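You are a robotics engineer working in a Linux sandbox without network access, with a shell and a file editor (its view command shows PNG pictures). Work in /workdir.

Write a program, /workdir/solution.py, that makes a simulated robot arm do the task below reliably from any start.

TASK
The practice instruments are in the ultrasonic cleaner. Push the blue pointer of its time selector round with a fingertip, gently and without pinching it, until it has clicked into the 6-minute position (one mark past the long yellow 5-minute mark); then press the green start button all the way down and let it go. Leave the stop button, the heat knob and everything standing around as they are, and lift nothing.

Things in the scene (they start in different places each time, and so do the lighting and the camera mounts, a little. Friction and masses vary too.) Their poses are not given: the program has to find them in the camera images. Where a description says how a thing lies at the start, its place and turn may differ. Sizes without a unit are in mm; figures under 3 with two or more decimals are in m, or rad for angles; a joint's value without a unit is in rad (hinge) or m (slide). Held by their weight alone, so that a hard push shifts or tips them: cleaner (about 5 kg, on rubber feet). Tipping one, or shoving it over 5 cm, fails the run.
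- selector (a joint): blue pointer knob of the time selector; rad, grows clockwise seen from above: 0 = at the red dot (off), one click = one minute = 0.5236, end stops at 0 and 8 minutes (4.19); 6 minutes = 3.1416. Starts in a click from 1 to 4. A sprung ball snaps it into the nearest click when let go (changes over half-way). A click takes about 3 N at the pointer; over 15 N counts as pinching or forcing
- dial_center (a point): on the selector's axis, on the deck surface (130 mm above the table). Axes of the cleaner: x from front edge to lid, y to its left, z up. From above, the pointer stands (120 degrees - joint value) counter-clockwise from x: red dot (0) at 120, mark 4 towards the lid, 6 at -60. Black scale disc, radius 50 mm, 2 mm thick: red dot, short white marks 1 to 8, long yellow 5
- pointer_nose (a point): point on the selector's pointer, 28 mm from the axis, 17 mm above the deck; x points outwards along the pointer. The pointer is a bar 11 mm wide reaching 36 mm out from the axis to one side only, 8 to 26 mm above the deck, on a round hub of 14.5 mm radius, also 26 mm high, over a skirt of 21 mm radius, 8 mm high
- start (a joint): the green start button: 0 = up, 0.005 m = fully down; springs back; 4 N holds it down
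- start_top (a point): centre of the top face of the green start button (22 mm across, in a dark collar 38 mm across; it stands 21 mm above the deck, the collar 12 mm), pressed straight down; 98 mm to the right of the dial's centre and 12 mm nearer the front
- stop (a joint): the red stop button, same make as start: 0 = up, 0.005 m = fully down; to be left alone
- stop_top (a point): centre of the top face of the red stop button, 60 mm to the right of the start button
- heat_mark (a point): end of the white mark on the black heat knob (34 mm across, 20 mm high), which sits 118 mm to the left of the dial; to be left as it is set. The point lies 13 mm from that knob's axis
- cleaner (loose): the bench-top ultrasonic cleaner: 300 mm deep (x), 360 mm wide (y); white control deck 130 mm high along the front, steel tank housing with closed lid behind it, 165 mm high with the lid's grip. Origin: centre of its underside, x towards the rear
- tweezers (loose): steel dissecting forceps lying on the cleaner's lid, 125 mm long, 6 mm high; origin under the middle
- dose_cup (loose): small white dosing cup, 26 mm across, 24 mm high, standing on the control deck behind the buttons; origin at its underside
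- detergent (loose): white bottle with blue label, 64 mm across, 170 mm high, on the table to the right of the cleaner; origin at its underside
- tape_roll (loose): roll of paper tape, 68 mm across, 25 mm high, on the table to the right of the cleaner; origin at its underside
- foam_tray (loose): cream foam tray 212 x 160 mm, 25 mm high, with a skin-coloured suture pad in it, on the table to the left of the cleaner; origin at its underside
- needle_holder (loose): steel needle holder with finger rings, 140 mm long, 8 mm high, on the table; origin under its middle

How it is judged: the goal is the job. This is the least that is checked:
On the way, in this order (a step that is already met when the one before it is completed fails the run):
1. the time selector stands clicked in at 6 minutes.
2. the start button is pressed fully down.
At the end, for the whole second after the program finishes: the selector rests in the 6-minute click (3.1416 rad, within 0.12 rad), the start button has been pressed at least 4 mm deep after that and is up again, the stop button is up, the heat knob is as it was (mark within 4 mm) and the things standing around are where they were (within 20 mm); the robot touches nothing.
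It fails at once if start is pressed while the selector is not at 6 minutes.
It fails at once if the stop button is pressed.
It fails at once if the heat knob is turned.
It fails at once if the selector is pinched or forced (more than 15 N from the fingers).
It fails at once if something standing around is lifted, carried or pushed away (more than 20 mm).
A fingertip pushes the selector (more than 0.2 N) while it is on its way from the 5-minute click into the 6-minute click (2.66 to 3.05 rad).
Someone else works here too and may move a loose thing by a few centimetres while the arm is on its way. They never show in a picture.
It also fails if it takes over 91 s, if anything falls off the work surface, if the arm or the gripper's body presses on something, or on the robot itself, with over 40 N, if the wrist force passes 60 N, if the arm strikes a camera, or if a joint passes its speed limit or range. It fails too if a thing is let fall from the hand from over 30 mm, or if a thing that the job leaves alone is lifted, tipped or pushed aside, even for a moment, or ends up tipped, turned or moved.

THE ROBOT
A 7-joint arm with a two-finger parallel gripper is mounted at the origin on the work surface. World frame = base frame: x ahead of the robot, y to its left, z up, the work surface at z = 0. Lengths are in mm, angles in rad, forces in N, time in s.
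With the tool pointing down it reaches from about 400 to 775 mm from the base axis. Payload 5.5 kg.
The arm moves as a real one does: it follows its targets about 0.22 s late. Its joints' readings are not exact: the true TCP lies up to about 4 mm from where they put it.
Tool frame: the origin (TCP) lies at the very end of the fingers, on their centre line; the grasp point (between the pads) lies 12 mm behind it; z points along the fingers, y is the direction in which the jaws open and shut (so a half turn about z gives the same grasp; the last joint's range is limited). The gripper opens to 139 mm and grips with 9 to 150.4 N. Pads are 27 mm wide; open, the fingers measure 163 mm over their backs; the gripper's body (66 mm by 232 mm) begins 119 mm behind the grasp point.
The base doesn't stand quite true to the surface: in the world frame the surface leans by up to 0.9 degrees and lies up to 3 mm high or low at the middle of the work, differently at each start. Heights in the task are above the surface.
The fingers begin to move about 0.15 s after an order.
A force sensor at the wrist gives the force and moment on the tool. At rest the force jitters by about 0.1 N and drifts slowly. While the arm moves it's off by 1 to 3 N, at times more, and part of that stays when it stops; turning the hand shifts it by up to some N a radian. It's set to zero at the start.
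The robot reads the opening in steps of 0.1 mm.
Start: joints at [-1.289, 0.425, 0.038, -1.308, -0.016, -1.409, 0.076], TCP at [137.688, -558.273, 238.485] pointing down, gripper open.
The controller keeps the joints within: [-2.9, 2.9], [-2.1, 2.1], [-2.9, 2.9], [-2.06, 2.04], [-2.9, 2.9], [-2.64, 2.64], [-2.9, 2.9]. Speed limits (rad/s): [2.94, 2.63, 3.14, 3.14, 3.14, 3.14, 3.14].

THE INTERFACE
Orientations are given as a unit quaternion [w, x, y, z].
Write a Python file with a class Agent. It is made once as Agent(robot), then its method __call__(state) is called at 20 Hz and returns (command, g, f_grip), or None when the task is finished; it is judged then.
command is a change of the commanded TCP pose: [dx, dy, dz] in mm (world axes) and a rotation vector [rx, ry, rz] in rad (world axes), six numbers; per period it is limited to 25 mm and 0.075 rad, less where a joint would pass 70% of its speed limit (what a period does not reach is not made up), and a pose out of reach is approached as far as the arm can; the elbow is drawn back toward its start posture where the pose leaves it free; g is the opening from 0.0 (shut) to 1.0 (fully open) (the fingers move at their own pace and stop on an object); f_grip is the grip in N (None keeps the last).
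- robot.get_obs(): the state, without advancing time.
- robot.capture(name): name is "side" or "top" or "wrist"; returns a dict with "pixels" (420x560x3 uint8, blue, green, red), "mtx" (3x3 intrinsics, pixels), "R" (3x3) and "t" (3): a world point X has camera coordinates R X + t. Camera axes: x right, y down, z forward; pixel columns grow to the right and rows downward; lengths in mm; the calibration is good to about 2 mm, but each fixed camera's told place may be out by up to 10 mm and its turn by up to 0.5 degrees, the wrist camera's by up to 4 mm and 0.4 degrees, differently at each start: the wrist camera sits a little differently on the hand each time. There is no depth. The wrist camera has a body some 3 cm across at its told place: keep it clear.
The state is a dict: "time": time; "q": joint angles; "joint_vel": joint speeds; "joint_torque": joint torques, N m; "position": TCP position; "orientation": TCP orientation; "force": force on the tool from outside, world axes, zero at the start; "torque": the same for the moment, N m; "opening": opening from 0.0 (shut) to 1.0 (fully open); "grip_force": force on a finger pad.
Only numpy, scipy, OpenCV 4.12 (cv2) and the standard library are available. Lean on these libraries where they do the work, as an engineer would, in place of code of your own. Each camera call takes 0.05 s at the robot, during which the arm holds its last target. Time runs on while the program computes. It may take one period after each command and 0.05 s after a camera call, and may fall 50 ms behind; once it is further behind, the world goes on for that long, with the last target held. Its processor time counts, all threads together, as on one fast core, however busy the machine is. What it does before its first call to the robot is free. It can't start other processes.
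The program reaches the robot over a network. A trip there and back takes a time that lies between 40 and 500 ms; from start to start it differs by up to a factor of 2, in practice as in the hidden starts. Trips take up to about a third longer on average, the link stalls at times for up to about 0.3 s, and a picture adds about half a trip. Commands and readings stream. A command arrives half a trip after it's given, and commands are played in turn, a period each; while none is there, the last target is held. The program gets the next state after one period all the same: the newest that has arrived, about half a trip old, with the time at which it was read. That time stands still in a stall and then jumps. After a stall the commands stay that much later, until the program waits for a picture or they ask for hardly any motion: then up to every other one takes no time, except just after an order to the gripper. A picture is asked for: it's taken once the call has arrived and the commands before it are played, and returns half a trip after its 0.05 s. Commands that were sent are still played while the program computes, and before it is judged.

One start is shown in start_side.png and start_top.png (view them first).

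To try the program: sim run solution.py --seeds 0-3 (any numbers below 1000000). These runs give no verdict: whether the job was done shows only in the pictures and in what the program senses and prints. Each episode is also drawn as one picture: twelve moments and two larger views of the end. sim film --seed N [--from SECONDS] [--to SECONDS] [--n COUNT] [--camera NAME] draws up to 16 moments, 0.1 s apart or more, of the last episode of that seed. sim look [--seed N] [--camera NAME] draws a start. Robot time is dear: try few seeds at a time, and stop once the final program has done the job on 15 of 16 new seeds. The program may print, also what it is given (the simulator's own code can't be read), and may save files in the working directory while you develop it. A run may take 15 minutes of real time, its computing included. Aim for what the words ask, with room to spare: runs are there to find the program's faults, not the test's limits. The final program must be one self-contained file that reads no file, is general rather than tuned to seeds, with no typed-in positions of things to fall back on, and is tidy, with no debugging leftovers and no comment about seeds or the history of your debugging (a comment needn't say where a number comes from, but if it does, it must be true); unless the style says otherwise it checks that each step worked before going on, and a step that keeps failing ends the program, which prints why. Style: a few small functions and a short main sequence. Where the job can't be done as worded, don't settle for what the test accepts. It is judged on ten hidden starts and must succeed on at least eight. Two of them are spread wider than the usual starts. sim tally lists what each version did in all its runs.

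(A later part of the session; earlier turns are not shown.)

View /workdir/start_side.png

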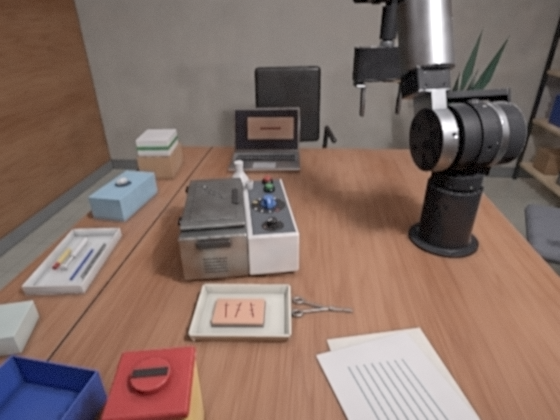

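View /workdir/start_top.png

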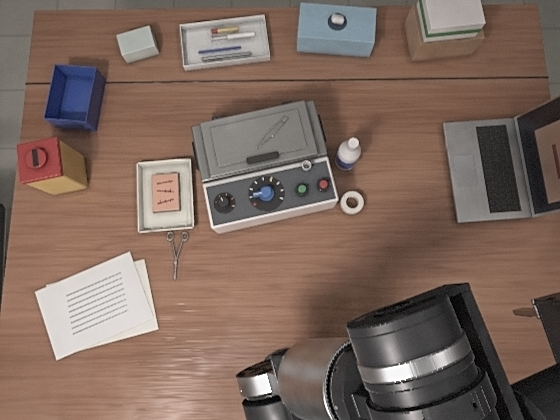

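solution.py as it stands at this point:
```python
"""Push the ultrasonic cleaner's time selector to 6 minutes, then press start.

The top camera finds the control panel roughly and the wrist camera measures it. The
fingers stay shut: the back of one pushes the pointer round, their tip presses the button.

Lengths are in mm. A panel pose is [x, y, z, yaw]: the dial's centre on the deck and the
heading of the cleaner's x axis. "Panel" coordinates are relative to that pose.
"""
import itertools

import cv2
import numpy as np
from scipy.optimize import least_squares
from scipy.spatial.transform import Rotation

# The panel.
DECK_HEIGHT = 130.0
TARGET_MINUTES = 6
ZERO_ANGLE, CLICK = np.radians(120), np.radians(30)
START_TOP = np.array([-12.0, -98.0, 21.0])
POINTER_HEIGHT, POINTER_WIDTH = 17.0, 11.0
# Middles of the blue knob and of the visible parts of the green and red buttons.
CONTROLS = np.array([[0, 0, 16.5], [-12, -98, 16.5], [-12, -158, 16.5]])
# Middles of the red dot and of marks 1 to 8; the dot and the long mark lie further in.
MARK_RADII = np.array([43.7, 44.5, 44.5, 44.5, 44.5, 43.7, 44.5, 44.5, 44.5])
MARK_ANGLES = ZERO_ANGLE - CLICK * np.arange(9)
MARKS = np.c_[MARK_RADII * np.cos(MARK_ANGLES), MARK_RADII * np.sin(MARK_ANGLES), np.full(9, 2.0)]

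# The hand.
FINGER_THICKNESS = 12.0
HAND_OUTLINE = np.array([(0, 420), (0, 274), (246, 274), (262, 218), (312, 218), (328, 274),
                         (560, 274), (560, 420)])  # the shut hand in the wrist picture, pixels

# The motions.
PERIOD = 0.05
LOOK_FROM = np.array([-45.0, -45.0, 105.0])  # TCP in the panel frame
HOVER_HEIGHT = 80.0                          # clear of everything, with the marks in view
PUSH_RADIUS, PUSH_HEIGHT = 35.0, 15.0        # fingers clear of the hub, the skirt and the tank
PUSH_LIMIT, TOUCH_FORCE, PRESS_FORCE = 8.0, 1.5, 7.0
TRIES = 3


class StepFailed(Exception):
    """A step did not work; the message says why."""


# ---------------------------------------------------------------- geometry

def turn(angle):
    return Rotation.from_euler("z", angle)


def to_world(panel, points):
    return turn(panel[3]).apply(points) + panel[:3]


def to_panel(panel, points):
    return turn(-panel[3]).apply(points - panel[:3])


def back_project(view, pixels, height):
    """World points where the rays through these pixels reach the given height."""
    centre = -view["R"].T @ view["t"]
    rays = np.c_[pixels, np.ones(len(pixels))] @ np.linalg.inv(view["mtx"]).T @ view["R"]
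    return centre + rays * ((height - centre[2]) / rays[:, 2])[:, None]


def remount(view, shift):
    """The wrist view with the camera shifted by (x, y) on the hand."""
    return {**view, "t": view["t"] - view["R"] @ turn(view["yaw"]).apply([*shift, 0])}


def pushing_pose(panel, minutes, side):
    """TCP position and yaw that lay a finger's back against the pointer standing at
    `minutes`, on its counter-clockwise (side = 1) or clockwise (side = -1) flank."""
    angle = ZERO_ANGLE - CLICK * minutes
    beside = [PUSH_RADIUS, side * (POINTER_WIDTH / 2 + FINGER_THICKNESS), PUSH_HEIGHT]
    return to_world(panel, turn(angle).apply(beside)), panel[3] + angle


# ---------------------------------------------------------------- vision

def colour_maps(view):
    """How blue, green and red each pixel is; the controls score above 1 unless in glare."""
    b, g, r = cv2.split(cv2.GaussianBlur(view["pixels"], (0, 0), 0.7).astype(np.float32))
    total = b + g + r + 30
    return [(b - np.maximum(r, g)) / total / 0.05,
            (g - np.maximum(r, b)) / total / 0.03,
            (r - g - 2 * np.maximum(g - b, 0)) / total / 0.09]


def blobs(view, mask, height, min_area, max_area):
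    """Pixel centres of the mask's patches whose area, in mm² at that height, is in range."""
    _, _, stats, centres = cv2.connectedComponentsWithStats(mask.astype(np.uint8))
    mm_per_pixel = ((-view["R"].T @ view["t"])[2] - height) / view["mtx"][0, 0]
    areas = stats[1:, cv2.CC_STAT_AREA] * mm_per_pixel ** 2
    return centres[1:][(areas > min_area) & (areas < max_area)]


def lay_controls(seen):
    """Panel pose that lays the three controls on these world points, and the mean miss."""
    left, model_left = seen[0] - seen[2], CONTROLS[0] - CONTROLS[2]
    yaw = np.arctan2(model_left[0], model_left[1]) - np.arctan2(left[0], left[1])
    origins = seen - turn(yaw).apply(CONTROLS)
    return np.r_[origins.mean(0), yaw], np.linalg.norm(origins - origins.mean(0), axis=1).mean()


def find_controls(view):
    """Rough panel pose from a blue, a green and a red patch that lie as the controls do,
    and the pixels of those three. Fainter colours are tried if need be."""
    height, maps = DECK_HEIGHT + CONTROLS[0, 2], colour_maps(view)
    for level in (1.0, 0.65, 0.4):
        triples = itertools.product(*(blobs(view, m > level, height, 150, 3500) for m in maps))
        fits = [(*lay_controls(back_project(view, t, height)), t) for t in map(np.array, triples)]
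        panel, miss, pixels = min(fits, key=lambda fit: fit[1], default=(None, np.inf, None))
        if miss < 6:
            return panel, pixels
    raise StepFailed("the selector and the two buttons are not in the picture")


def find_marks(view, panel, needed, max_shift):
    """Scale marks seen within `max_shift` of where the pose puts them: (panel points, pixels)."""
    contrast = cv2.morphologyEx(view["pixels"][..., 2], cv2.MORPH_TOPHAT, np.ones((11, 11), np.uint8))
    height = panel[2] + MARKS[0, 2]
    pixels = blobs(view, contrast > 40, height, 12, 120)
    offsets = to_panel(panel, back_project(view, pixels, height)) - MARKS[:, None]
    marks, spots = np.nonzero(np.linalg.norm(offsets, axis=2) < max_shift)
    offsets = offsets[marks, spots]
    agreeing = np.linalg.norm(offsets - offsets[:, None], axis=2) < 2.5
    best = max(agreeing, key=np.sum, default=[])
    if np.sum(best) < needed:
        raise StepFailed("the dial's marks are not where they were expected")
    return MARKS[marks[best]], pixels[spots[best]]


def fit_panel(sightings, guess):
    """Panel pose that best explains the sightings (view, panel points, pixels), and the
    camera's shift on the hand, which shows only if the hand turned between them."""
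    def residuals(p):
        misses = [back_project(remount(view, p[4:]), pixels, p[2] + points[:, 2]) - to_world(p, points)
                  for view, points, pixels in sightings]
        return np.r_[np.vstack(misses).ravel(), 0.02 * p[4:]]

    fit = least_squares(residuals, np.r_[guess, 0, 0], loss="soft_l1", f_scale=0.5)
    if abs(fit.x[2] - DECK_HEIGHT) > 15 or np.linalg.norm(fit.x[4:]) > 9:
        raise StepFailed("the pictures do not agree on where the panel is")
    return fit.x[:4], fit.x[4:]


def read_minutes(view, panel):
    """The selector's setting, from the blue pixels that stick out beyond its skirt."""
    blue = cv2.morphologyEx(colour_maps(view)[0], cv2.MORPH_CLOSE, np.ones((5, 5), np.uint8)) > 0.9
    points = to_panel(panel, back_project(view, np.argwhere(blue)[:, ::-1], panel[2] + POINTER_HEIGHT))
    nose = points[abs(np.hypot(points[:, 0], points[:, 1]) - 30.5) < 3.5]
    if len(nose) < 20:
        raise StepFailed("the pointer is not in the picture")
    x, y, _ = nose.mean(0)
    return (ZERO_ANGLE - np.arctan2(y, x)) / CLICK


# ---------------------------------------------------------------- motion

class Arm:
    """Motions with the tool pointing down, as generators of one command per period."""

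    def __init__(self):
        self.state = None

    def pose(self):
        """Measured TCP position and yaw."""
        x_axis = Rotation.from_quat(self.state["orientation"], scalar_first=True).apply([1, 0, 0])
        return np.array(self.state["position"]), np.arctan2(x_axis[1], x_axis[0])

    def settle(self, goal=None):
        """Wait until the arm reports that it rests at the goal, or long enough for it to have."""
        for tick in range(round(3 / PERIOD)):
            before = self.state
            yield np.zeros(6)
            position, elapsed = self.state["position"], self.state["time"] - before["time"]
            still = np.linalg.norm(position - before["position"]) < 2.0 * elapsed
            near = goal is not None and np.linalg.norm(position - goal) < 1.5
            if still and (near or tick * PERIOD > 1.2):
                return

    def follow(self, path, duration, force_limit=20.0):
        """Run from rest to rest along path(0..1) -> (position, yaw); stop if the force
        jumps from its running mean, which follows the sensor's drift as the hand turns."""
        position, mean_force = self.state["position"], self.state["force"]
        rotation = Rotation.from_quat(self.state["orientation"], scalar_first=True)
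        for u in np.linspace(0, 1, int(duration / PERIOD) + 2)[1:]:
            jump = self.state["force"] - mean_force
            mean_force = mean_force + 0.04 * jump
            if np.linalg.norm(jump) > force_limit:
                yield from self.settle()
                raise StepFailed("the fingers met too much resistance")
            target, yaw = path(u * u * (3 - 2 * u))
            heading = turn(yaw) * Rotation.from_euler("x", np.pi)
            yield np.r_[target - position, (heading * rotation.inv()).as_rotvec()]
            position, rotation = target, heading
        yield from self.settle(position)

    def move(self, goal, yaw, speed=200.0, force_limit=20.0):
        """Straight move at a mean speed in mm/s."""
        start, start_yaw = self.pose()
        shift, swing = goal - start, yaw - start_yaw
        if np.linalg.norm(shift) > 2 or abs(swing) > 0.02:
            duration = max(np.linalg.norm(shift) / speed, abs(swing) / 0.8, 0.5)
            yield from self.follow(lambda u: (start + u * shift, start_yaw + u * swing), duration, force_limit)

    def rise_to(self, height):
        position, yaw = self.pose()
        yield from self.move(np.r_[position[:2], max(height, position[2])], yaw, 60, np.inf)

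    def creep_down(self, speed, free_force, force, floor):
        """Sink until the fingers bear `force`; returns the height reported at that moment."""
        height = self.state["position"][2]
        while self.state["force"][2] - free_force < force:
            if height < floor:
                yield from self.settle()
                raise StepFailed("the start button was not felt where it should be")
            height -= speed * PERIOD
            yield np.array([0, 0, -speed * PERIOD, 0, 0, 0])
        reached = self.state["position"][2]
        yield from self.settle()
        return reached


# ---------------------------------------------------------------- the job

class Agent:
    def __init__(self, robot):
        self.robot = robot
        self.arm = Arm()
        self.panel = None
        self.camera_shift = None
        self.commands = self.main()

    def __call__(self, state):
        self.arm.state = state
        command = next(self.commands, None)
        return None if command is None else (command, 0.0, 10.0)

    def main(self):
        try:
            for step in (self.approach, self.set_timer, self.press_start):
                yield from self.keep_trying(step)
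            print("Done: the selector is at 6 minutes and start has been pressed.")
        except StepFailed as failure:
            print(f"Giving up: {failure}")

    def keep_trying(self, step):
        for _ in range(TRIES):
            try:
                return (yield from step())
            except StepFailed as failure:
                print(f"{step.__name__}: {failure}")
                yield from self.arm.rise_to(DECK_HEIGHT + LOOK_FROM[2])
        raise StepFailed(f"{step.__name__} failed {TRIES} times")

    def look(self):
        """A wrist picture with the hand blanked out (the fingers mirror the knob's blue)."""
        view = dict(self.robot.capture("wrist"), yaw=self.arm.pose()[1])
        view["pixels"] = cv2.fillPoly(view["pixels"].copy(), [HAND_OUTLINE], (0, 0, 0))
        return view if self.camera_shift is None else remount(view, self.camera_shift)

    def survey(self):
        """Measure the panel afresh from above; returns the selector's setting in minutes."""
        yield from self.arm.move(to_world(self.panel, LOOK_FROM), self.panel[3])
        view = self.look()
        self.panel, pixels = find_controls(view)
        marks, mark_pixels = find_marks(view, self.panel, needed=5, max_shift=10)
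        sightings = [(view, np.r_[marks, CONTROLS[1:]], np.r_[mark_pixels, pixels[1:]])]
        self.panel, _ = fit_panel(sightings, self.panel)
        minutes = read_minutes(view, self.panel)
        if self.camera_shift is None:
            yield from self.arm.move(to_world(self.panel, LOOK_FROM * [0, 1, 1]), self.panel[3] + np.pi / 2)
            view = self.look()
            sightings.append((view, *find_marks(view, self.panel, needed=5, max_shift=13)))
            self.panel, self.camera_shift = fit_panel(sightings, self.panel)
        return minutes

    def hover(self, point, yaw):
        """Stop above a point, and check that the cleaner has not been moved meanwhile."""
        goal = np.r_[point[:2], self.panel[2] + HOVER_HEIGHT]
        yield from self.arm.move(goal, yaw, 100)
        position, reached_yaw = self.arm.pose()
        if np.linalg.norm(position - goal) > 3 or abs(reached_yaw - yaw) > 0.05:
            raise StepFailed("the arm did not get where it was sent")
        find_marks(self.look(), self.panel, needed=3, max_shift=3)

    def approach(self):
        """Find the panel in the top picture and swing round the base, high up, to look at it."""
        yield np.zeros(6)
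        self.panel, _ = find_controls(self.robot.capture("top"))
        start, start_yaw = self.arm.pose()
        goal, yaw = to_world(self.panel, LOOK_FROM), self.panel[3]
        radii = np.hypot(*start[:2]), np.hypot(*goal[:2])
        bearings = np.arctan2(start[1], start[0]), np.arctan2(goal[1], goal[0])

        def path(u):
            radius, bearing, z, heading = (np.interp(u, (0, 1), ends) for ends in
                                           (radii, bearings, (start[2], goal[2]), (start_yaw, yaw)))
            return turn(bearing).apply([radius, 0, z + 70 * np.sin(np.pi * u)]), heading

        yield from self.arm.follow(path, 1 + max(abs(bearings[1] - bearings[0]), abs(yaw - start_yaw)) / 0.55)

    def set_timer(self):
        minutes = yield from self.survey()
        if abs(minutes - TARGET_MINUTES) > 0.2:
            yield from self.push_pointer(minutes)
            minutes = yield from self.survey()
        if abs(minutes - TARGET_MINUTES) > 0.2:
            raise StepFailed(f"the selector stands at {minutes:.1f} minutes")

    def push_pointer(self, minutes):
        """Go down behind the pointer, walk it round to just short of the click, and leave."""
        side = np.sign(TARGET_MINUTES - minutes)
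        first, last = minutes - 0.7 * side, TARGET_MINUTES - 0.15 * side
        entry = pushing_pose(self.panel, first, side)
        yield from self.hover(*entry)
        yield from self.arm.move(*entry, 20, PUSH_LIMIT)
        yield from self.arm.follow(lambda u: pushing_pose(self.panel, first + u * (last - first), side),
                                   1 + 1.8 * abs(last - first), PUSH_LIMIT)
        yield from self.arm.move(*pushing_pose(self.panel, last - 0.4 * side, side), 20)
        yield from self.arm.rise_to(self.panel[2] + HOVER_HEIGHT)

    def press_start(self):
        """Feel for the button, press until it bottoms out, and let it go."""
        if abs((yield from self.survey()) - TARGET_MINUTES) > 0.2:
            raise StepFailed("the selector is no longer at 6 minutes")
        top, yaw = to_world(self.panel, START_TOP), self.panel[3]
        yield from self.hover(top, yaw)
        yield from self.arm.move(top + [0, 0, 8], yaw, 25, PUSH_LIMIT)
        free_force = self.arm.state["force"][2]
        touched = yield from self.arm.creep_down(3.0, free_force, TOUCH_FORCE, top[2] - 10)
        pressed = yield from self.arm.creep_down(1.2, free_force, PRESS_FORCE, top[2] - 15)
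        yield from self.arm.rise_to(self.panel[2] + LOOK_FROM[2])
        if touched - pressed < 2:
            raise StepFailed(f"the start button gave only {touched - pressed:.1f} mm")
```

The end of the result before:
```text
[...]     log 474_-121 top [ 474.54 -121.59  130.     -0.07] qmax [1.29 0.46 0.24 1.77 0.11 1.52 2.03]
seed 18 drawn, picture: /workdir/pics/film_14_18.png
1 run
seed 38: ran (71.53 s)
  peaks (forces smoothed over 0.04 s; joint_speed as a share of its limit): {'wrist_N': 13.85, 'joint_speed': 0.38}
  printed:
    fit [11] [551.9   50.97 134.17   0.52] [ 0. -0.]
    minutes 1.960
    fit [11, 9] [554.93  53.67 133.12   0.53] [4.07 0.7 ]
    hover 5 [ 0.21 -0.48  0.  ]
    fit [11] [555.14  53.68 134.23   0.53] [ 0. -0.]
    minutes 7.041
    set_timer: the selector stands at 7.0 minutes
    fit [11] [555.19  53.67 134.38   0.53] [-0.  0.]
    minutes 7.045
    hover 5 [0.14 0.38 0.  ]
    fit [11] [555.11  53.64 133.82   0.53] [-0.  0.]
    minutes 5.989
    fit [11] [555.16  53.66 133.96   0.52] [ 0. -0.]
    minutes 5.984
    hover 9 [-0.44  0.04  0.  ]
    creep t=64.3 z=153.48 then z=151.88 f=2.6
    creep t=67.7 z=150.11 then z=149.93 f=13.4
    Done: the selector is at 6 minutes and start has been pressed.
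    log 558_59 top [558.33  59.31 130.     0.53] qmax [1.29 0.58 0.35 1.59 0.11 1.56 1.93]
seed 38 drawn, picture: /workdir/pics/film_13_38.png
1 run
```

```bash
cd /workdir; cat > dev/marks.py <<'E'
import sys,pickle,glob; sys.path.insert(0,'/workdir')
from solution import *
I=[]
L=pickle.load(open(sys.argv[1],'rb'))
for n,i,c in L['img'][1:7]:
    im=c['pixels'].copy(); m=cv2.fillPoly(im.copy(),[HAND_OUTLINE],(0,0,0))
    con=cv2.morphologyEx(m[..., 2], cv2.MORPH_TOPHAT, np.ones((11, 11), np.uint8))
    im[con>40]=(255,0,255)
    o=cv2.resize(np.vstack([c['pixels'][70:290,150:400],im[70:290,150:400]]),None,fx=2,fy=2,interpolation=cv2.INTER_NEAREST)
    for p in blobs(c,con>40,132,12,120): cv2.circle(o,((p-[150,70])*2).astype(int),12,(0,255,0))
    I.append(o)
cv2.imwrite('/tmp/z.png',np.hstack([I[0],I[1],I[3],I[4]]))
E
python3 dev/marks.py data/r_474_-121.pkl
```

View /tmp/z.png

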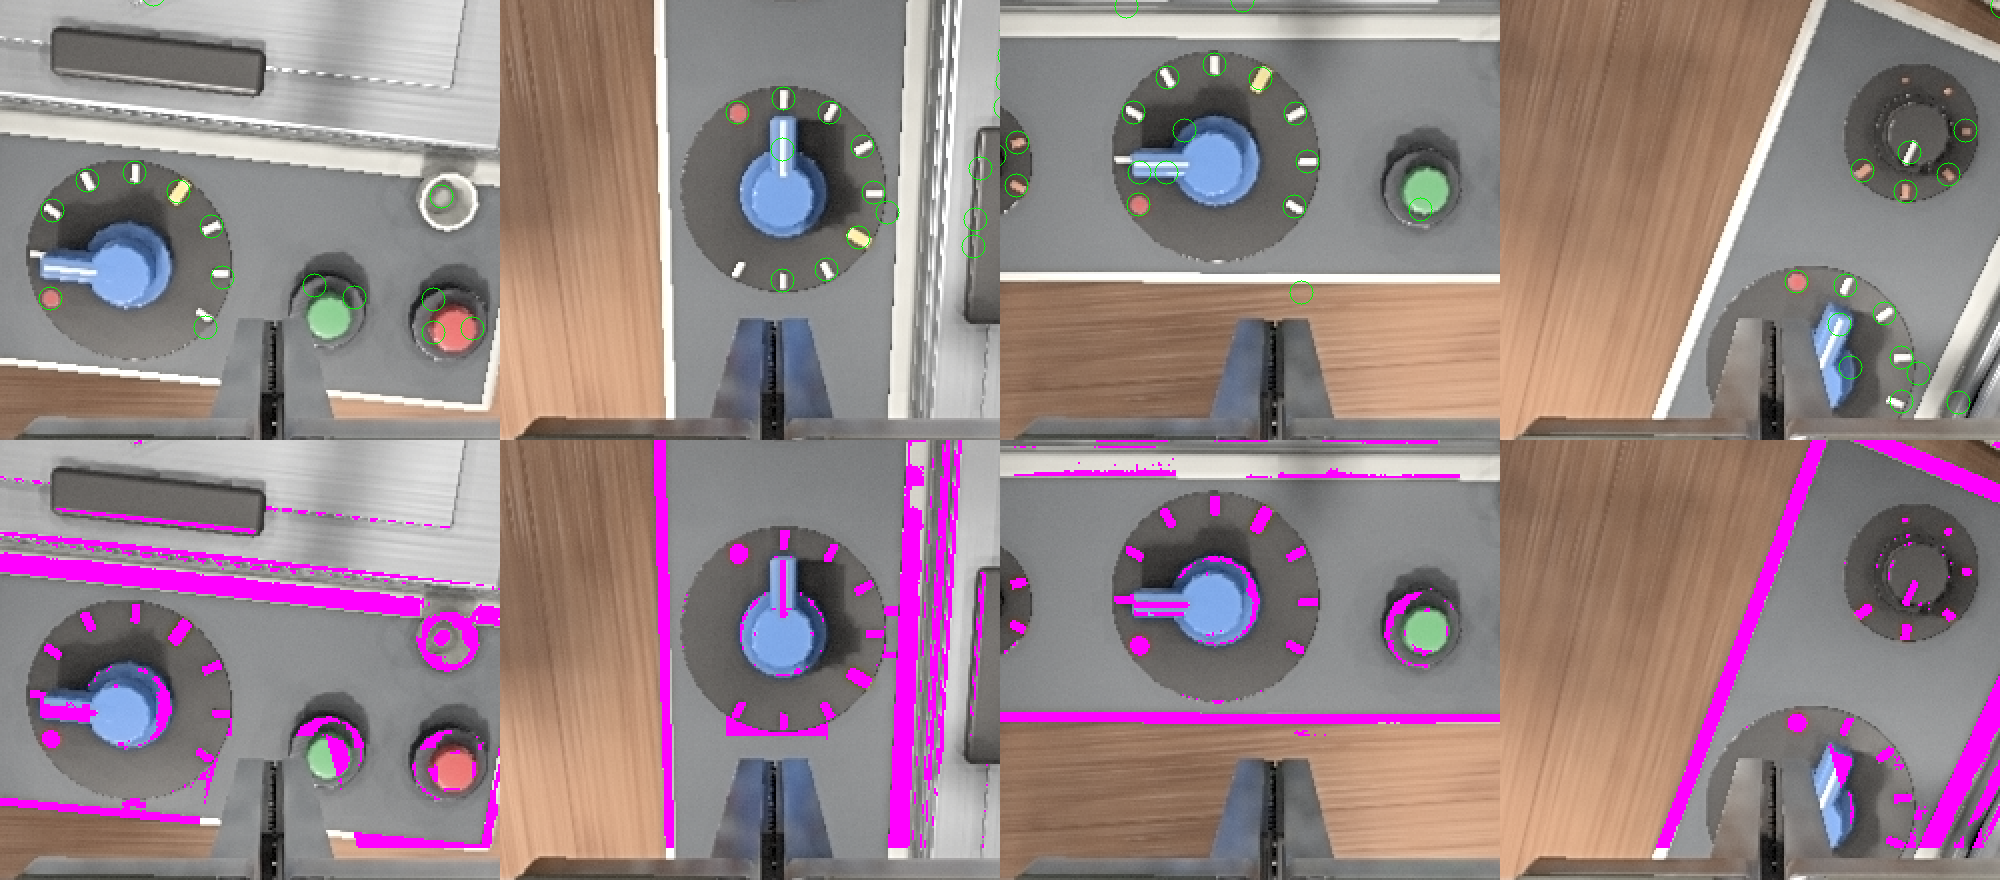

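```bash
cd /workdir; cp solution.py dev/old.py; python3 - <<'E'
s=open('solution.py').read()
a=s.index('    contrast = cv2.morph'); b=s.index('    offsets = to_panel')
s=s[:a]+'''    window = np.ones((11, 11), np.uint8)
    contrast = cv2.morphologyEx(view["pixels"][..., 2], cv2.MORPH_TOPHAT, window)
    height = panel[2] + MARKS[0, 2]
    pixels = blobs(view, contrast > np.maximum(30, cv2.dilate(contrast, window) / 2), height, 10, 120)
'''+s[b:]
open('solution.py','w').write(s)
E
cat > dev/replay.py <<'E'
import sys,pickle,glob; sys.path[:0]=['/workdir','/workdir/dev']
import solution,old
from solution import *
for f in sorted(glob.glob('data/r_*')):
    L=pickle.load(open(f,'rb'))
    for M in (old,solution):
        o=[]
        for n,i,c in L['img'][1:]:
            c=dict(c,pixels=cv2.fillPoly(c['pixels'].copy(),[HAND_OUTLINE],(0,0,0)))
            try: o.append(len(M.find_marks(c,L['panel'][-1],1,10)[0]))
            except Exception as e: o.append(0)
        print(f,M.__name__[:3],o)
E
python3 dev/replay.py; cat solution.py
```

```text
data/r_474_-121.pkl old [7, 8, 3, 8, 4, 9, 9, 9]
data/r_474_-121.pkl sol [9, 9, 3, 9, 5, 9, 9, 9]
data/r_475_-42.pkl old [9, 8, 3, 9, 9, 9]
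data/r_475_-42.pkl sol [9, 9, 3, 9, 9, 9]
data/r_526_-100.pkl old [9, 9, 4, 9, 9, 9]
data/r_526_-100.pkl sol [9, 9, 4, 9, 9, 9]
data/r_531_177.pkl old [8, 9, 4, 9, 9, 9]
data/r_531_177.pkl sol [9, 9, 4, 9, 9, 9]
data/r_538_54.pkl old [9, 9, 4, 9, 9, 9]
data/r_538_54.pkl sol [9, 9, 4, 9, 9, 9]
data/r_558_59.pkl old [9, 9, 5, 9, 9, 5, 9, 9, 9]
data/r_558_59.pkl sol [9, 9, 6, 9, 9, 5, 9, 9, 9]
data/r_605_2.pkl old [9, 9, 4, 9, 9, 9]
data/r_605_2.pkl sol [9, 9, 4, 9, 9, 9]
data/r_608_75.pkl old [9, 9, 4, 9, 9, 9]
data/r_608_75.pkl sol [9, 9, 4, 9, 9, 9]
"""Push the ultrasonic cleaner's time selector to 6 minutes, then press start.

The top camera finds the control panel roughly and the wrist camera measures it. The
fingers stay shut: the back of one pushes the pointer round, their tip presses the button.

Lengths are in mm. A panel pose is [x, y, z, yaw]: the dial's centre on the deck and the
heading of the cleaner's x axis. "Panel" coordinates are relative to that pose.
"""
import itertools

import cv2
import numpy as np
from scipy.optimize import least_squares
from scipy.spatial.transform import Rotation

# The panel.
DECK_HEIGHT = 130.0
TARGET_MINUTES = 6
ZERO_ANGLE, CLICK = np.radians(120), np.radians(30)
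START_TOP = np.array([-12.0, -98.0, 21.0])
POINTER_HEIGHT, POINTER_WIDTH = 17.0, 11.0
# Middles of the blue knob and of the visible parts of the green and red buttons.
CONTROLS = np.array([[0, 0, 16.5], [-12, -98, 16.5], [-12, -158, 16.5]])
# Middles of the red dot and of marks 1 to 8; the dot and the long mark lie further in.
MARK_RADII = np.array([43.7, 44.5, 44.5, 44.5, 44.5, 43.7, 44.5, 44.5, 44.5])
MARK_ANGLES = ZERO_ANGLE - CLICK * np.arange(9)
MARKS = np.c_[MARK_RADII * np.cos(MARK_ANGLES), MARK_RADII * np.sin(MARK_ANGLES), np.full(9, 2.0)]

# The hand.
FINGER_THICKNESS = 12.0
HAND_OUTLINE = np.array([(0, 420), (0, 274), (246, 274), (262, 218), (312, 218), (328, 274),
                         (560, 274), (560, 420)])  # the shut hand in the wrist picture, pixels

# The motions.
PERIOD = 0.05
LOOK_FROM = np.array([-45.0, -45.0, 105.0])  # TCP in the panel frame
HOVER_HEIGHT = 80.0                          # clear of everything, with the marks in view
PUSH_RADIUS, PUSH_HEIGHT = 35.0, 15.0        # fingers clear of the hub, the skirt and the tank
PUSH_LIMIT, TOUCH_FORCE, PRESS_FORCE = 8.0, 1.5, 7.0
TRIES = 3


class StepFailed(Exception):
    """A step did not work; the message says why."""


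# ---------------------------------------------------------------- geometry

def turn(angle):
    return Rotation.from_euler("z", angle)


def to_world(panel, points):
    return turn(panel[3]).apply(points) + panel[:3]


def to_panel(panel, points):
    return turn(-panel[3]).apply(points - panel[:3])


def back_project(view, pixels, height):
    """World points where the rays through these pixels reach the given height."""
    centre = -view["R"].T @ view["t"]
    rays = np.c_[pixels, np.ones(len(pixels))] @ np.linalg.inv(view["mtx"]).T @ view["R"]
    return centre + rays * ((height - centre[2]) / rays[:, 2])[:, None]


def remount(view, shift):
    """The wrist view with the camera shifted by (x, y) on the hand."""
    return {**view, "t": view["t"] - view["R"] @ turn(view["yaw"]).apply([*shift, 0])}


def pushing_pose(panel, minutes, side):
    """TCP position and yaw that lay a finger's back against the pointer standing at
    `minutes`, on its counter-clockwise (side = 1) or clockwise (side = -1) flank."""
    angle = ZERO_ANGLE - CLICK * minutes
    beside = [PUSH_RADIUS, side * (POINTER_WIDTH / 2 + FINGER_THICKNESS), PUSH_HEIGHT]
    return to_world(panel, turn(angle).apply(beside)), panel[3] + angle


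# ---------------------------------------------------------------- vision

def colour_maps(view):
    """How blue, green and red each pixel is; the controls score above 1 unless in glare."""
    b, g, r = cv2.split(cv2.GaussianBlur(view["pixels"], (0, 0), 0.7).astype(np.float32))
    total = b + g + r + 30
    return [(b - np.maximum(r, g)) / total / 0.05,
            (g - np.maximum(r, b)) / total / 0.03,
            (r - g - 2 * np.maximum(g - b, 0)) / total / 0.09]


def blobs(view, mask, height, min_area, max_area):
    """Pixel centres of the mask's patches whose area, in mm² at that height, is in range."""
    _, _, stats, centres = cv2.connectedComponentsWithStats(mask.astype(np.uint8))
    mm_per_pixel = ((-view["R"].T @ view["t"])[2] - height) / view["mtx"][0, 0]
    areas = stats[1:, cv2.CC_STAT_AREA] * mm_per_pixel ** 2
    return centres[1:][(areas > min_area) & (areas < max_area)]


def lay_controls(seen):
    """Panel pose that lays the three controls on these world points, and the mean miss."""
    left, model_left = seen[0] - seen[2], CONTROLS[0] - CONTROLS[2]
    yaw = np.arctan2(model_left[0], model_left[1]) - np.arctan2(left[0], left[1])
    origins = seen - turn(yaw).apply(CONTROLS)
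    return np.r_[origins.mean(0), yaw], np.linalg.norm(origins - origins.mean(0), axis=1).mean()


def find_controls(view):
    """Rough panel pose from a blue, a green and a red patch that lie as the controls do,
    and the pixels of those three. Fainter colours are tried if need be."""
    height, maps = DECK_HEIGHT + CONTROLS[0, 2], colour_maps(view)
    for level in (1.0, 0.65, 0.4):
        triples = itertools.product(*(blobs(view, m > level, height, 150, 3500) for m in maps))
        fits = [(*lay_controls(back_project(view, t, height)), t) for t in map(np.array, triples)]
        panel, miss, pixels = min(fits, key=lambda fit: fit[1], default=(None, np.inf, None))
        if miss < 6:
            return panel, pixels
    raise StepFailed("the selector and the two buttons are not in the picture")


def find_marks(view, panel, needed, max_shift):
    """Scale marks seen within `max_shift` of where the pose puts them: (panel points, pixels)."""
    window = np.ones((11, 11), np.uint8)
    contrast = cv2.morphologyEx(view["pixels"][..., 2], cv2.MORPH_TOPHAT, window)
    height = panel[2] + MARKS[0, 2]
    pixels = blobs(view, contrast > np.maximum(30, cv2.dilate(contrast, window) / 2), height, 10, 120)
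    offsets = to_panel(panel, back_project(view, pixels, height)) - MARKS[:, None]
    marks, spots = np.nonzero(np.linalg.norm(offsets, axis=2) < max_shift)
    offsets = offsets[marks, spots]
    agreeing = np.linalg.norm(offsets - offsets[:, None], axis=2) < 2.5
    best = max(agreeing, key=np.sum, default=[])
    if np.sum(best) < needed:
        raise StepFailed("the dial's marks are not where they were expected")
    return MARKS[marks[best]], pixels[spots[best]]


def fit_panel(sightings, guess):
    """Panel pose that best explains the sightings (view, panel points, pixels), and the
    camera's shift on the hand, which shows only if the hand turned between them."""
    def residuals(p):
        misses = [back_project(remount(view, p[4:]), pixels, p[2] + points[:, 2]) - to_world(p, points)
                  for view, points, pixels in sightings]
        return np.r_[np.vstack(misses).ravel(), 0.02 * p[4:]]

    fit = least_squares(residuals, np.r_[guess, 0, 0], loss="soft_l1", f_scale=0.5)
    if abs(fit.x[2] - DECK_HEIGHT) > 15 or np.linalg.norm(fit.x[4:]) > 9:
        raise StepFailed("the pictures do not agree on where the panel is")
    return fit.x[:4], fit.x[4:]


def read_minutes(view, panel):
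    """The selector's setting, from the blue pixels that stick out beyond its skirt."""
    blue = cv2.morphologyEx(colour_maps(view)[0], cv2.MORPH_CLOSE, np.ones((5, 5), np.uint8)) > 0.9
    points = to_panel(panel, back_project(view, np.argwhere(blue)[:, ::-1], panel[2] + POINTER_HEIGHT))
    nose = points[abs(np.hypot(points[:, 0], points[:, 1]) - 30.5) < 3.5]
    if len(nose) < 20:
        raise StepFailed("the pointer is not in the picture")
    x, y, _ = nose.mean(0)
    return (ZERO_ANGLE - np.arctan2(y, x)) / CLICK


# ---------------------------------------------------------------- motion

class Arm:
    """Motions with the tool pointing down, as generators of one command per period."""

    def __init__(self):
        self.state = None

    def pose(self):
        """Measured TCP position and yaw."""
        x_axis = Rotation.from_quat(self.state["orientation"], scalar_first=True).apply([1, 0, 0])
        return np.array(self.state["position"]), np.arctan2(x_axis[1], x_axis[0])

    def settle(self, goal=None):
        """Wait until the arm reports that it rests at the goal, or long enough for it to have."""
        for tick in range(round(3 / PERIOD)):
            before = self.state
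            yield np.zeros(6)
            position, elapsed = self.state["position"], self.state["time"] - before["time"]
            still = np.linalg.norm(position - before["position"]) < 2.0 * elapsed
            near = goal is not None and np.linalg.norm(position - goal) < 1.5
            if still and (near or tick * PERIOD > 1.2):
                return

    def follow(self, path, duration, force_limit=20.0):
        """Run from rest to rest along path(0..1) -> (position, yaw); stop if the force
        jumps from its running mean, which follows the sensor's drift as the hand turns."""
        position, mean_force = self.state["position"], self.state["force"]
        rotation = Rotation.from_quat(self.state["orientation"], scalar_first=True)
        for u in np.linspace(0, 1, int(duration / PERIOD) + 2)[1:]:
            jump = self.state["force"] - mean_force
            mean_force = mean_force + 0.04 * jump
            if np.linalg.norm(jump) > force_limit:
                yield from self.settle()
                raise StepFailed("the fingers met too much resistance")
            target, yaw = path(u * u * (3 - 2 * u))
            heading = turn(yaw) * Rotation.from_euler("x", np.pi)
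            yield np.r_[target - position, (heading * rotation.inv()).as_rotvec()]
            position, rotation = target, heading
        yield from self.settle(position)

    def move(self, goal, yaw, speed=200.0, force_limit=20.0):
        """Straight move at a mean speed in mm/s."""
        start, start_yaw = self.pose()
        shift, swing = goal - start, yaw - start_yaw
        if np.linalg.norm(shift) > 2 or abs(swing) > 0.02:
            duration = max(np.linalg.norm(shift) / speed, abs(swing) / 0.8, 0.5)
            yield from self.follow(lambda u: (start + u * shift, start_yaw + u * swing), duration, force_limit)

    def rise_to(self, height):
        position, yaw = self.pose()
        yield from self.move(np.r_[position[:2], max(height, position[2])], yaw, 60, np.inf)

    def creep_down(self, speed, free_force, force, floor):
        """Sink until the fingers bear `force`; returns the height reported at that moment."""
        height = self.state["position"][2]
        while self.state["force"][2] - free_force < force:
            if height < floor:
                yield from self.settle()
                raise StepFailed("the start button was not felt where it should be")
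            height -= speed * PERIOD
            yield np.array([0, 0, -speed * PERIOD, 0, 0, 0])
        reached = self.state["position"][2]
        yield from self.settle()
        return reached


# ---------------------------------------------------------------- the job

class Agent:
    def __init__(self, robot):
        self.robot = robot
        self.arm = Arm()
        self.panel = None
        self.camera_shift = None
        self.commands = self.main()

    def __call__(self, state):
        self.arm.state = state
        command = next(self.commands, None)
        return None if command is None else (command, 0.0, 10.0)

    def main(self):
        try:
            for step in (self.approach, self.set_timer, self.press_start):
                yield from self.keep_trying(step)
            print("Done: the selector is at 6 minutes and start has been pressed.")
        except StepFailed as failure:
            print(f"Giving up: {failure}")

    def keep_trying(self, step):
        for _ in range(TRIES):
            try:
                return (yield from step())
            except StepFailed as failure:
                print(f"{step.__name__}: {failure}")
                yield from self.arm.rise_to(DECK_HEIGHT + LOOK_FROM[2])
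        raise StepFailed(f"{step.__name__} failed {TRIES} times")

    def look(self):
        """A wrist picture with the hand blanked out (the fingers mirror the knob's blue)."""
        view = dict(self.robot.capture("wrist"), yaw=self.arm.pose()[1])
        view["pixels"] = cv2.fillPoly(view["pixels"].copy(), [HAND_OUTLINE], (0, 0, 0))
        return view if self.camera_shift is None else remount(view, self.camera_shift)

    def survey(self):
        """Measure the panel afresh from above; returns the selector's setting in minutes."""
        yield from self.arm.move(to_world(self.panel, LOOK_FROM), self.panel[3])
        view = self.look()
        self.panel, pixels = find_controls(view)
        marks, mark_pixels = find_marks(view, self.panel, needed=5, max_shift=10)
        sightings = [(view, np.r_[marks, CONTROLS[1:]], np.r_[mark_pixels, pixels[1:]])]
        self.panel, _ = fit_panel(sightings, self.panel)
        minutes = read_minutes(view, self.panel)
        if self.camera_shift is None:
            yield from self.arm.move(to_world(self.panel, LOOK_FROM * [0, 1, 1]), self.panel[3] + np.pi / 2)
            view = self.look()
            sightings.append((view, *find_marks(view, self.panel, needed=5, max_shift=13)))
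            self.panel, self.camera_shift = fit_panel(sightings, self.panel)
        return minutes

    def hover(self, point, yaw):
        """Stop above a point, and check that the cleaner has not been moved meanwhile."""
        goal = np.r_[point[:2], self.panel[2] + HOVER_HEIGHT]
        yield from self.arm.move(goal, yaw, 100)
        position, reached_yaw = self.arm.pose()
        if np.linalg.norm(position - goal) > 3 or abs(reached_yaw - yaw) > 0.05:
            raise StepFailed("the arm did not get where it was sent")
        find_marks(self.look(), self.panel, needed=3, max_shift=3)

    def approach(self):
        """Find the panel in the top picture and swing round the base, high up, to look at it."""
        yield np.zeros(6)
        self.panel, _ = find_controls(self.robot.capture("top"))
        start, start_yaw = self.arm.pose()
        goal, yaw = to_world(self.panel, LOOK_FROM), self.panel[3]
        radii = np.hypot(*start[:2]), np.hypot(*goal[:2])
        bearings = np.arctan2(start[1], start[0]), np.arctan2(goal[1], goal[0])

        def path(u):
            radius, bearing, z, heading = (np.interp(u, (0, 1), ends) for ends in
                                           (radii, bearings, (start[2], goal[2]), (start_yaw, yaw)))
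            return turn(bearing).apply([radius, 0, z + 70 * np.sin(np.pi * u)]), heading

        yield from self.arm.follow(path, 1 + max(abs(bearings[1] - bearings[0]), abs(yaw - start_yaw)) / 0.55)

    def set_timer(self):
        minutes = yield from self.survey()
        if abs(minutes - TARGET_MINUTES) > 0.2:
            yield from self.push_pointer(minutes)
            minutes = yield from self.survey()
        if abs(minutes - TARGET_MINUTES) > 0.2:
            raise StepFailed(f"the selector stands at {minutes:.1f} minutes")

    def push_pointer(self, minutes):
        """Go down behind the pointer, walk it round to just short of the click, and leave."""
        side = np.sign(TARGET_MINUTES - minutes)
        first, last = minutes - 0.7 * side, TARGET_MINUTES - 0.15 * side
        entry = pushing_pose(self.panel, first, side)
        yield from self.hover(*entry)
        yield from self.arm.move(*entry, 20, PUSH_LIMIT)
        yield from self.arm.follow(lambda u: pushing_pose(self.panel, first + u * (last - first), side),
                                   1 + 1.8 * abs(last - first), PUSH_LIMIT)
        yield from self.arm.move(*pushing_pose(self.panel, last - 0.4 * side, side), 20)
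        yield from self.arm.rise_to(self.panel[2] + HOVER_HEIGHT)

    def press_start(self):
        """Feel for the button, press until it bottoms out, and let it go."""
        if abs((yield from self.survey()) - TARGET_MINUTES) > 0.2:
            raise StepFailed("the selector is no longer at 6 minutes")
        top, yaw = to_world(self.panel, START_TOP), self.panel[3]
        yield from self.hover(top, yaw)
        yield from self.arm.move(top + [0, 0, 8], yaw, 25, PUSH_LIMIT)
        free_force = self.arm.state["force"][2]
        touched = yield from self.arm.creep_down(3.0, free_force, TOUCH_FORCE, top[2] - 10)
        pressed = yield from self.arm.creep_down(1.2, free_force, PRESS_FORCE, top[2] - 15)
        yield from self.arm.rise_to(self.panel[2] + LOOK_FROM[2])
        if touched - pressed < 2:
            raise StepFailed(f"the start button gave only {touched - pressed:.1f} mm")
```

```bash
cd /workdir; sim run solution.py --seeds 100-107
```

```text
seed 100: ran (46.24 s)
  peaks (forces smoothed over 0.04 s; joint_speed as a share of its limit): {'wrist_N': 13.01, 'joint_speed': 0.36}
  printed:
    Done: the selector is at 6 minutes and start has been pressed.
seed 101: ran (46.1 s)
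  peaks (forces smoothed over 0.04 s; joint_speed as a share of its limit): {'wrist_N': 12.59, 'joint_speed': 0.38}
  printed:
    Done: the selector is at 6 minutes and start has been pressed.
seed 102: ran (43.38 s)
  peaks (forces smoothed over 0.04 s; joint_speed as a share of its limit): {'wrist_N': 12.81, 'joint_speed': 0.36}
  printed:
    Done: the selector is at 6 minutes and start has been pressed.
seed 103: ran (49.17 s)
  peaks (forces smoothed over 0.04 s; joint_speed as a share of its limit): {'wrist_N': 13.89, 'joint_speed': 0.36}
  printed:
    Done: the selector is at 6 minutes and start has been pressed.
seed 104: ran (43.9 s)
  peaks (forces smoothed over 0.04 s; joint_speed as a share of its limit): {'wrist_N': 13.38, 'joint_speed': 0.38}
  printed:
    Done: the selector is at 6 minutes and start has been pressed.
seed 105: ran (47.09 s)
  peaks (forces smoothed over 0.04 s; joint_speed as a share of its limit): {'wrist_N': 13.69, 'joint_speed': 0.37}
  printed:
    Done: the selector is at 6 minutes and start has been pressed.
seed 106: ran (45.92 s)
  peaks (forces smoothed over 0.04 s; joint_speed as a share of its limit): {'wrist_N': 12.25, 'joint_speed': 0.38}
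  printed:
    Done: the selector is at 6 minutes and start has been pressed.
seed 107: ran (45.58 s)
  peaks (forces smoothed over 0.04 s; joint_speed as a share of its limit): {'wrist_N': 12.8, 'joint_speed': 0.39}
  printed:
    Done: the selector is at 6 minutes and start has been pressed.
seed 100 drawn, picture: /workdir/pics/film_22_100.png
seed 101 drawn, picture: /workdir/pics/film_22_101.png
seed 102 drawn, picture: /workdir/pics/film_22_102.png
seed 103 drawn, picture: /workdir/pics/film_22_103.png
seed 104 drawn, picture: /workdir/pics/film_22_104.png
seed 105 drawn, picture: /workdir/pics/film_22_105.png
seed 106 drawn, picture: /workdir/pics/film_22_106.png
seed 107 drawn, picture: /workdir/pics/film_22_107.png
8 run
```

```bash
cd /workdir; sim run solution.py --seeds 108-115 | grep -v drawn; python3 - <<'E'
import cv2,glob,numpy as np
I=[]
for s in range(100,116):
    im=cv2.imread(glob.glob('/workdir/pics/film_*_%d.png'%s)[0])[675:1000,:600].copy(); cv2.putText(im,str(s),(520,315),0,.8,(0,255,255),2); I.append(cv2.resize(im,None,fx=.85,fy=.85,interpolation=cv2.INTER_AREA))
cv2.imwrite('/tmp/z.png',np.vstack([np.hstack(I[i:i+4]) for i in range(0,16,4)]))
E
sim tally
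```

View /tmp/z.png

```text
seed 108: ran (45.34 s)
  peaks (forces smoothed over 0.04 s; joint_speed as a share of its limit): {'wrist_N': 12.68, 'joint_speed': 0.39}
  printed:
    Done: the selector is at 6 minutes and start has been pressed.
seed 109: ran (45.73 s)
  peaks (forces smoothed over 0.04 s; joint_speed as a share of its limit): {'wrist_N': 15.53, 'joint_speed': 0.37}
  printed:
    Done: the selector is at 6 minutes and start has been pressed.
seed 110: ran (45.96 s)
  peaks (forces smoothed over 0.04 s; joint_speed as a share of its limit): {'wrist_N': 12.75, 'joint_speed': 0.4}
  printed:
    Done: the selector is at 6 minutes and start has been pressed.
seed 111: ran (47.85 s)
  peaks (forces smoothed over 0.04 s; joint_speed as a share of its limit): {'wrist_N': 12.74, 'joint_speed': 0.36}
  printed:
    Done: the selector is at 6 minutes and start has been pressed.
seed 112: ran (45.5 s)
  peaks (forces smoothed over 0.04 s; joint_speed as a share of its limit): {'wrist_N': 12.99, 'joint_speed': 0.37}
  printed:
    Done: the selector is at 6 minutes and start has been pressed.
seed 113: ran (48.12 s)
  peaks (forces smoothed over 0.04 s; joint_speed as a share of its limit): {'wrist_N': 13.63, 'joint_speed': 0.37}
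  printed:
    Done: the selector is at 6 minutes and start has been pressed.
seed 114: ran (47.4 s)
  peaks (forces smoothed over 0.04 s; joint_speed as a share of its limit): {'wrist_N': 11.8, 'joint_speed': 0.36}
  printed:
    Done: the selector is at 6 minutes and start has been pressed.
seed 115: ran (45.4 s)
  peaks (forces smoothed over 0.04 s; joint_speed as a share of its limit): {'wrist_N': 16.57, 'joint_speed': 0.38}
  printed:
    Done: the selector is at 6 minutes and start has been pressed.
8 run
version 1, dev/probe0.py: 4 runs, on seeds 0-3; peak wrist force 0 N, highest fall 0 mm, largest shift of a thing to be left alone 0 mm
version 2, dev/probe1.py: 2 runs, on seeds 2-3; peak wrist force 2 N, highest fall 0 mm, largest shift of a thing to be left alone 0 mm
version 3, dev/logged.py: 2 runs, on seeds 0-1; peak wrist force 14 N, highest fall 0 mm, largest shift of a thing to be left alone 0 mm
version 4, dev/logged.py: 4 runs, on seeds 11,15,23,36; peak wrist force 16 N, highest fall 0 mm, largest shift of a thing to be left alone 0 mm
version 5, dev/faultA.py: 1 runs, on seeds 18; peak wrist force 14 N, highest fall 0 mm, largest shift of a thing to be left alone 0 mm
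version 6, dev/faultB.py: 1 runs, on seeds 38; peak wrist force 14 N, highest fall 0 mm, largest shift of a thing to be left alone 0 mm
version 7, solution.py as it stands: 16 runs, on seeds 100-115; peak wrist force 17 N, highest fall 0 mm, largest shift of a thing to be left alone 0 mm
```

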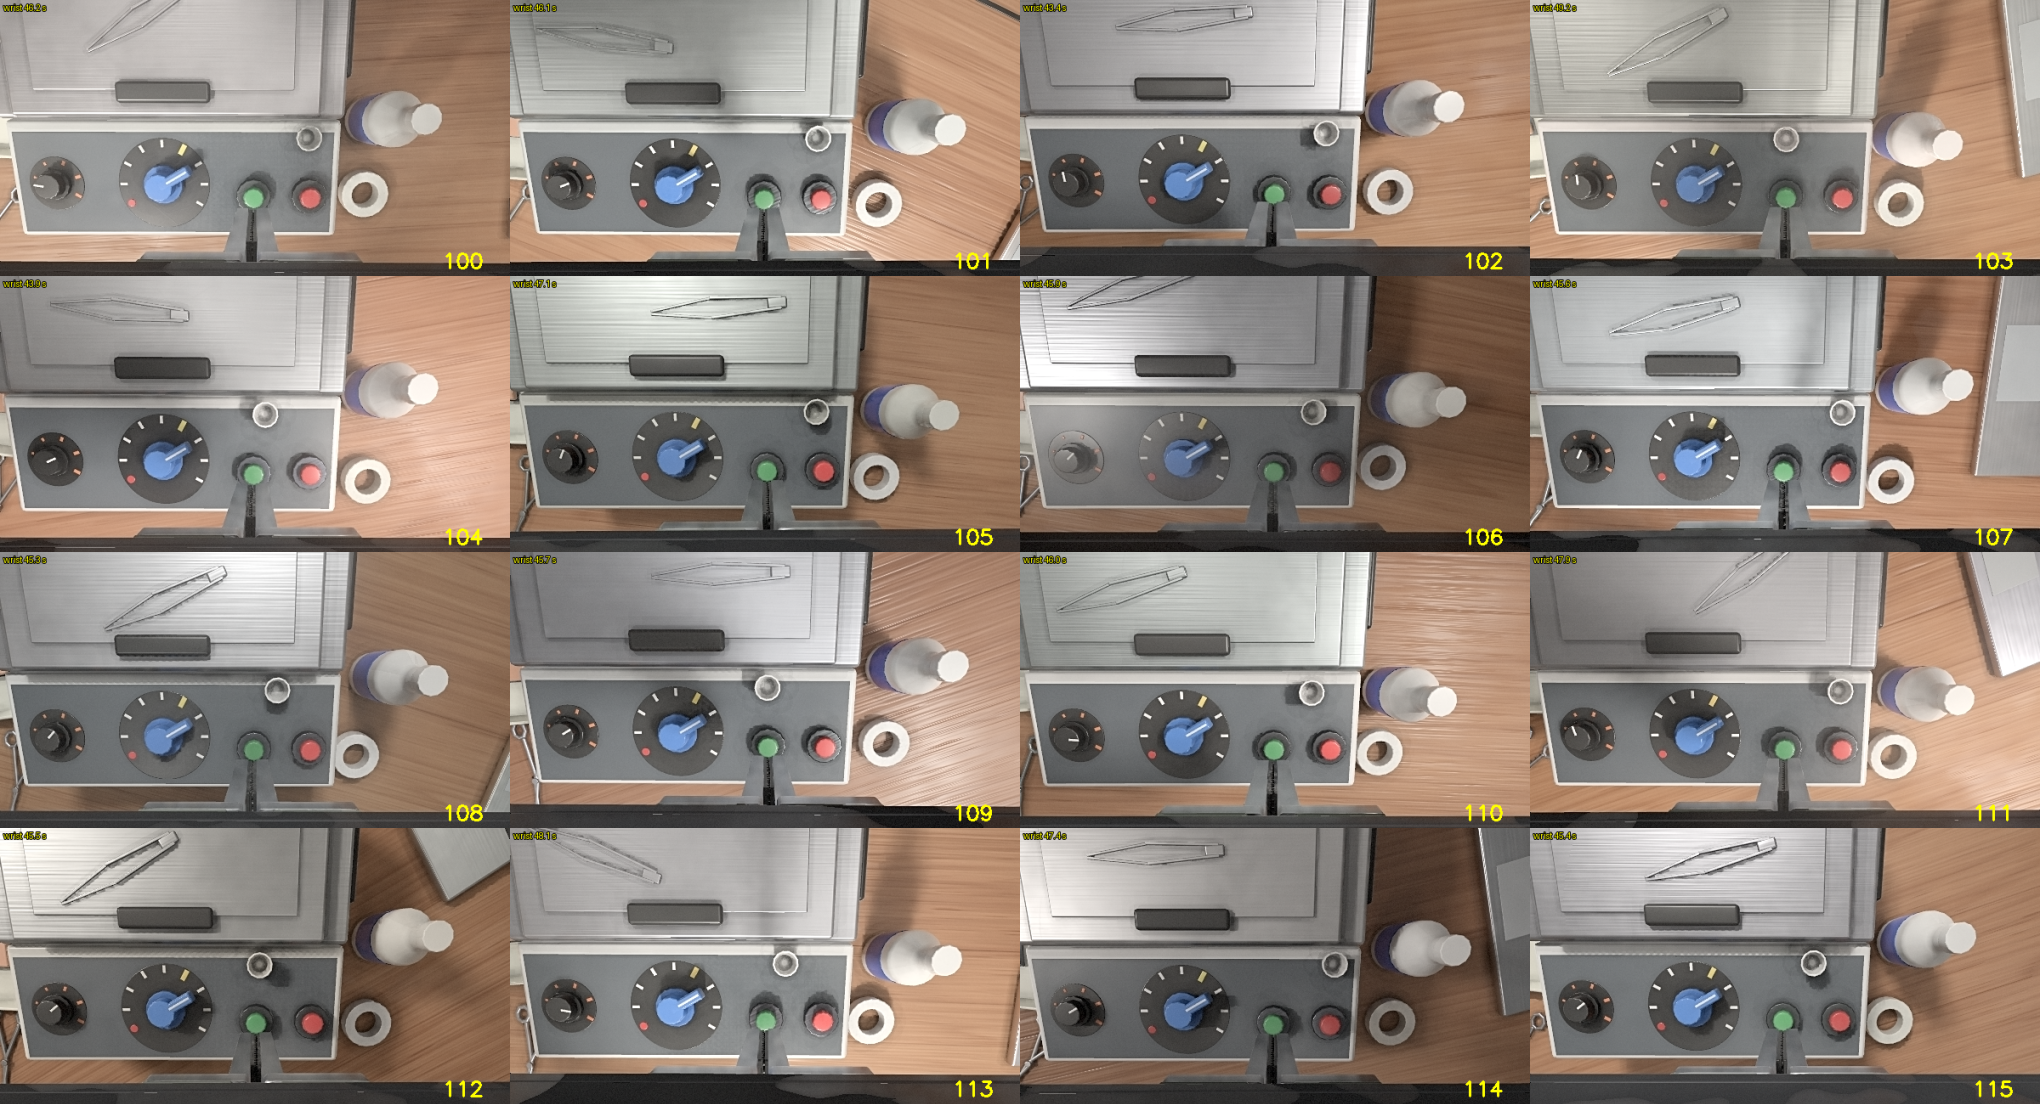

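```bash
cd /workdir; python3 - <<'E'
import sys,pickle,glob; sys.path.insert(0,'/workdir')
from solution import *
for f in sorted(glob.glob('data/r_*')):
    L=pickle.load(open(f,'rb')); S=L['st']; p=L['panel'][-1]
    P=to_panel(p,np.array([s['position'] for s in S])); F=np.array([s['force'] for s in S])
    r=np.hypot(P[:,0],P[:,1]); i=np.where((r<50)&(P[:,2]<17))[0]; i=i[:np.argmax(np.r_[np.diff(i),9]>1)+1]
    a=np.arctan2(P[i,1],P[i,0])-np.arctan2(17.5,35); j=ZERO_ANGLE-a
    base=F[i[0]]+(F[i[-1]]-F[i[0]])*((j-j[0])/(j[-1]-j[0]))[:,None]; d=F[i]-base
    tang=-d[:,0]*np.sin(a+p[3])+d[:,1]*np.cos(a+p[3])
    k=np.where((r>80)&(P[:,2]<28))[0]; fz=F[k,2]-np.median(F[k[:20],2])
    print(f,'peak on pointer %.1f'%np.linalg.norm(d,axis=1).max(),'5->6 push %.1f'%tang[(j>2.66)&(j<3.05)].max(),'press peak %.1f'%fz.max(),'travel %.1f'%(P[k[np.where(fz[:fz.argmax()]<.7)[0][-1]],2]-P[k,2].min()))
E
rm -rf __pycache__; grep -n "open(\|pickle\|seed" solution.py
```

```text
data/r_474_-121.pkl peak on pointer 4.2 5->6 push 3.2 press peak 13.6 travel 5.4
data/r_475_-42.pkl peak on pointer 4.6 5->6 push 2.6 press peak 15.4 travel 5.6
data/r_526_-100.pkl peak on pointer 4.0 5->6 push 2.7 press peak 13.1 travel 5.5
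data/r_531_177.pkl peak on pointer 4.7 5->6 push 3.4 press peak 13.9 travel 5.5
data/r_538_54.pkl peak on pointer 4.4 5->6 push 3.7 press peak 14.5 travel 5.4
data/r_558_59.pkl peak on pointer 4.7 5->6 push 2.6 press peak 13.9 travel 5.5
data/r_605_2.pkl peak on pointer 4.0 5->6 push 2.9 press peak 12.4 travel 5.3
data/r_608_75.pkl peak on pointer 4.3 5->6 push 2.9 press peak 12.6 travel 5.1
```

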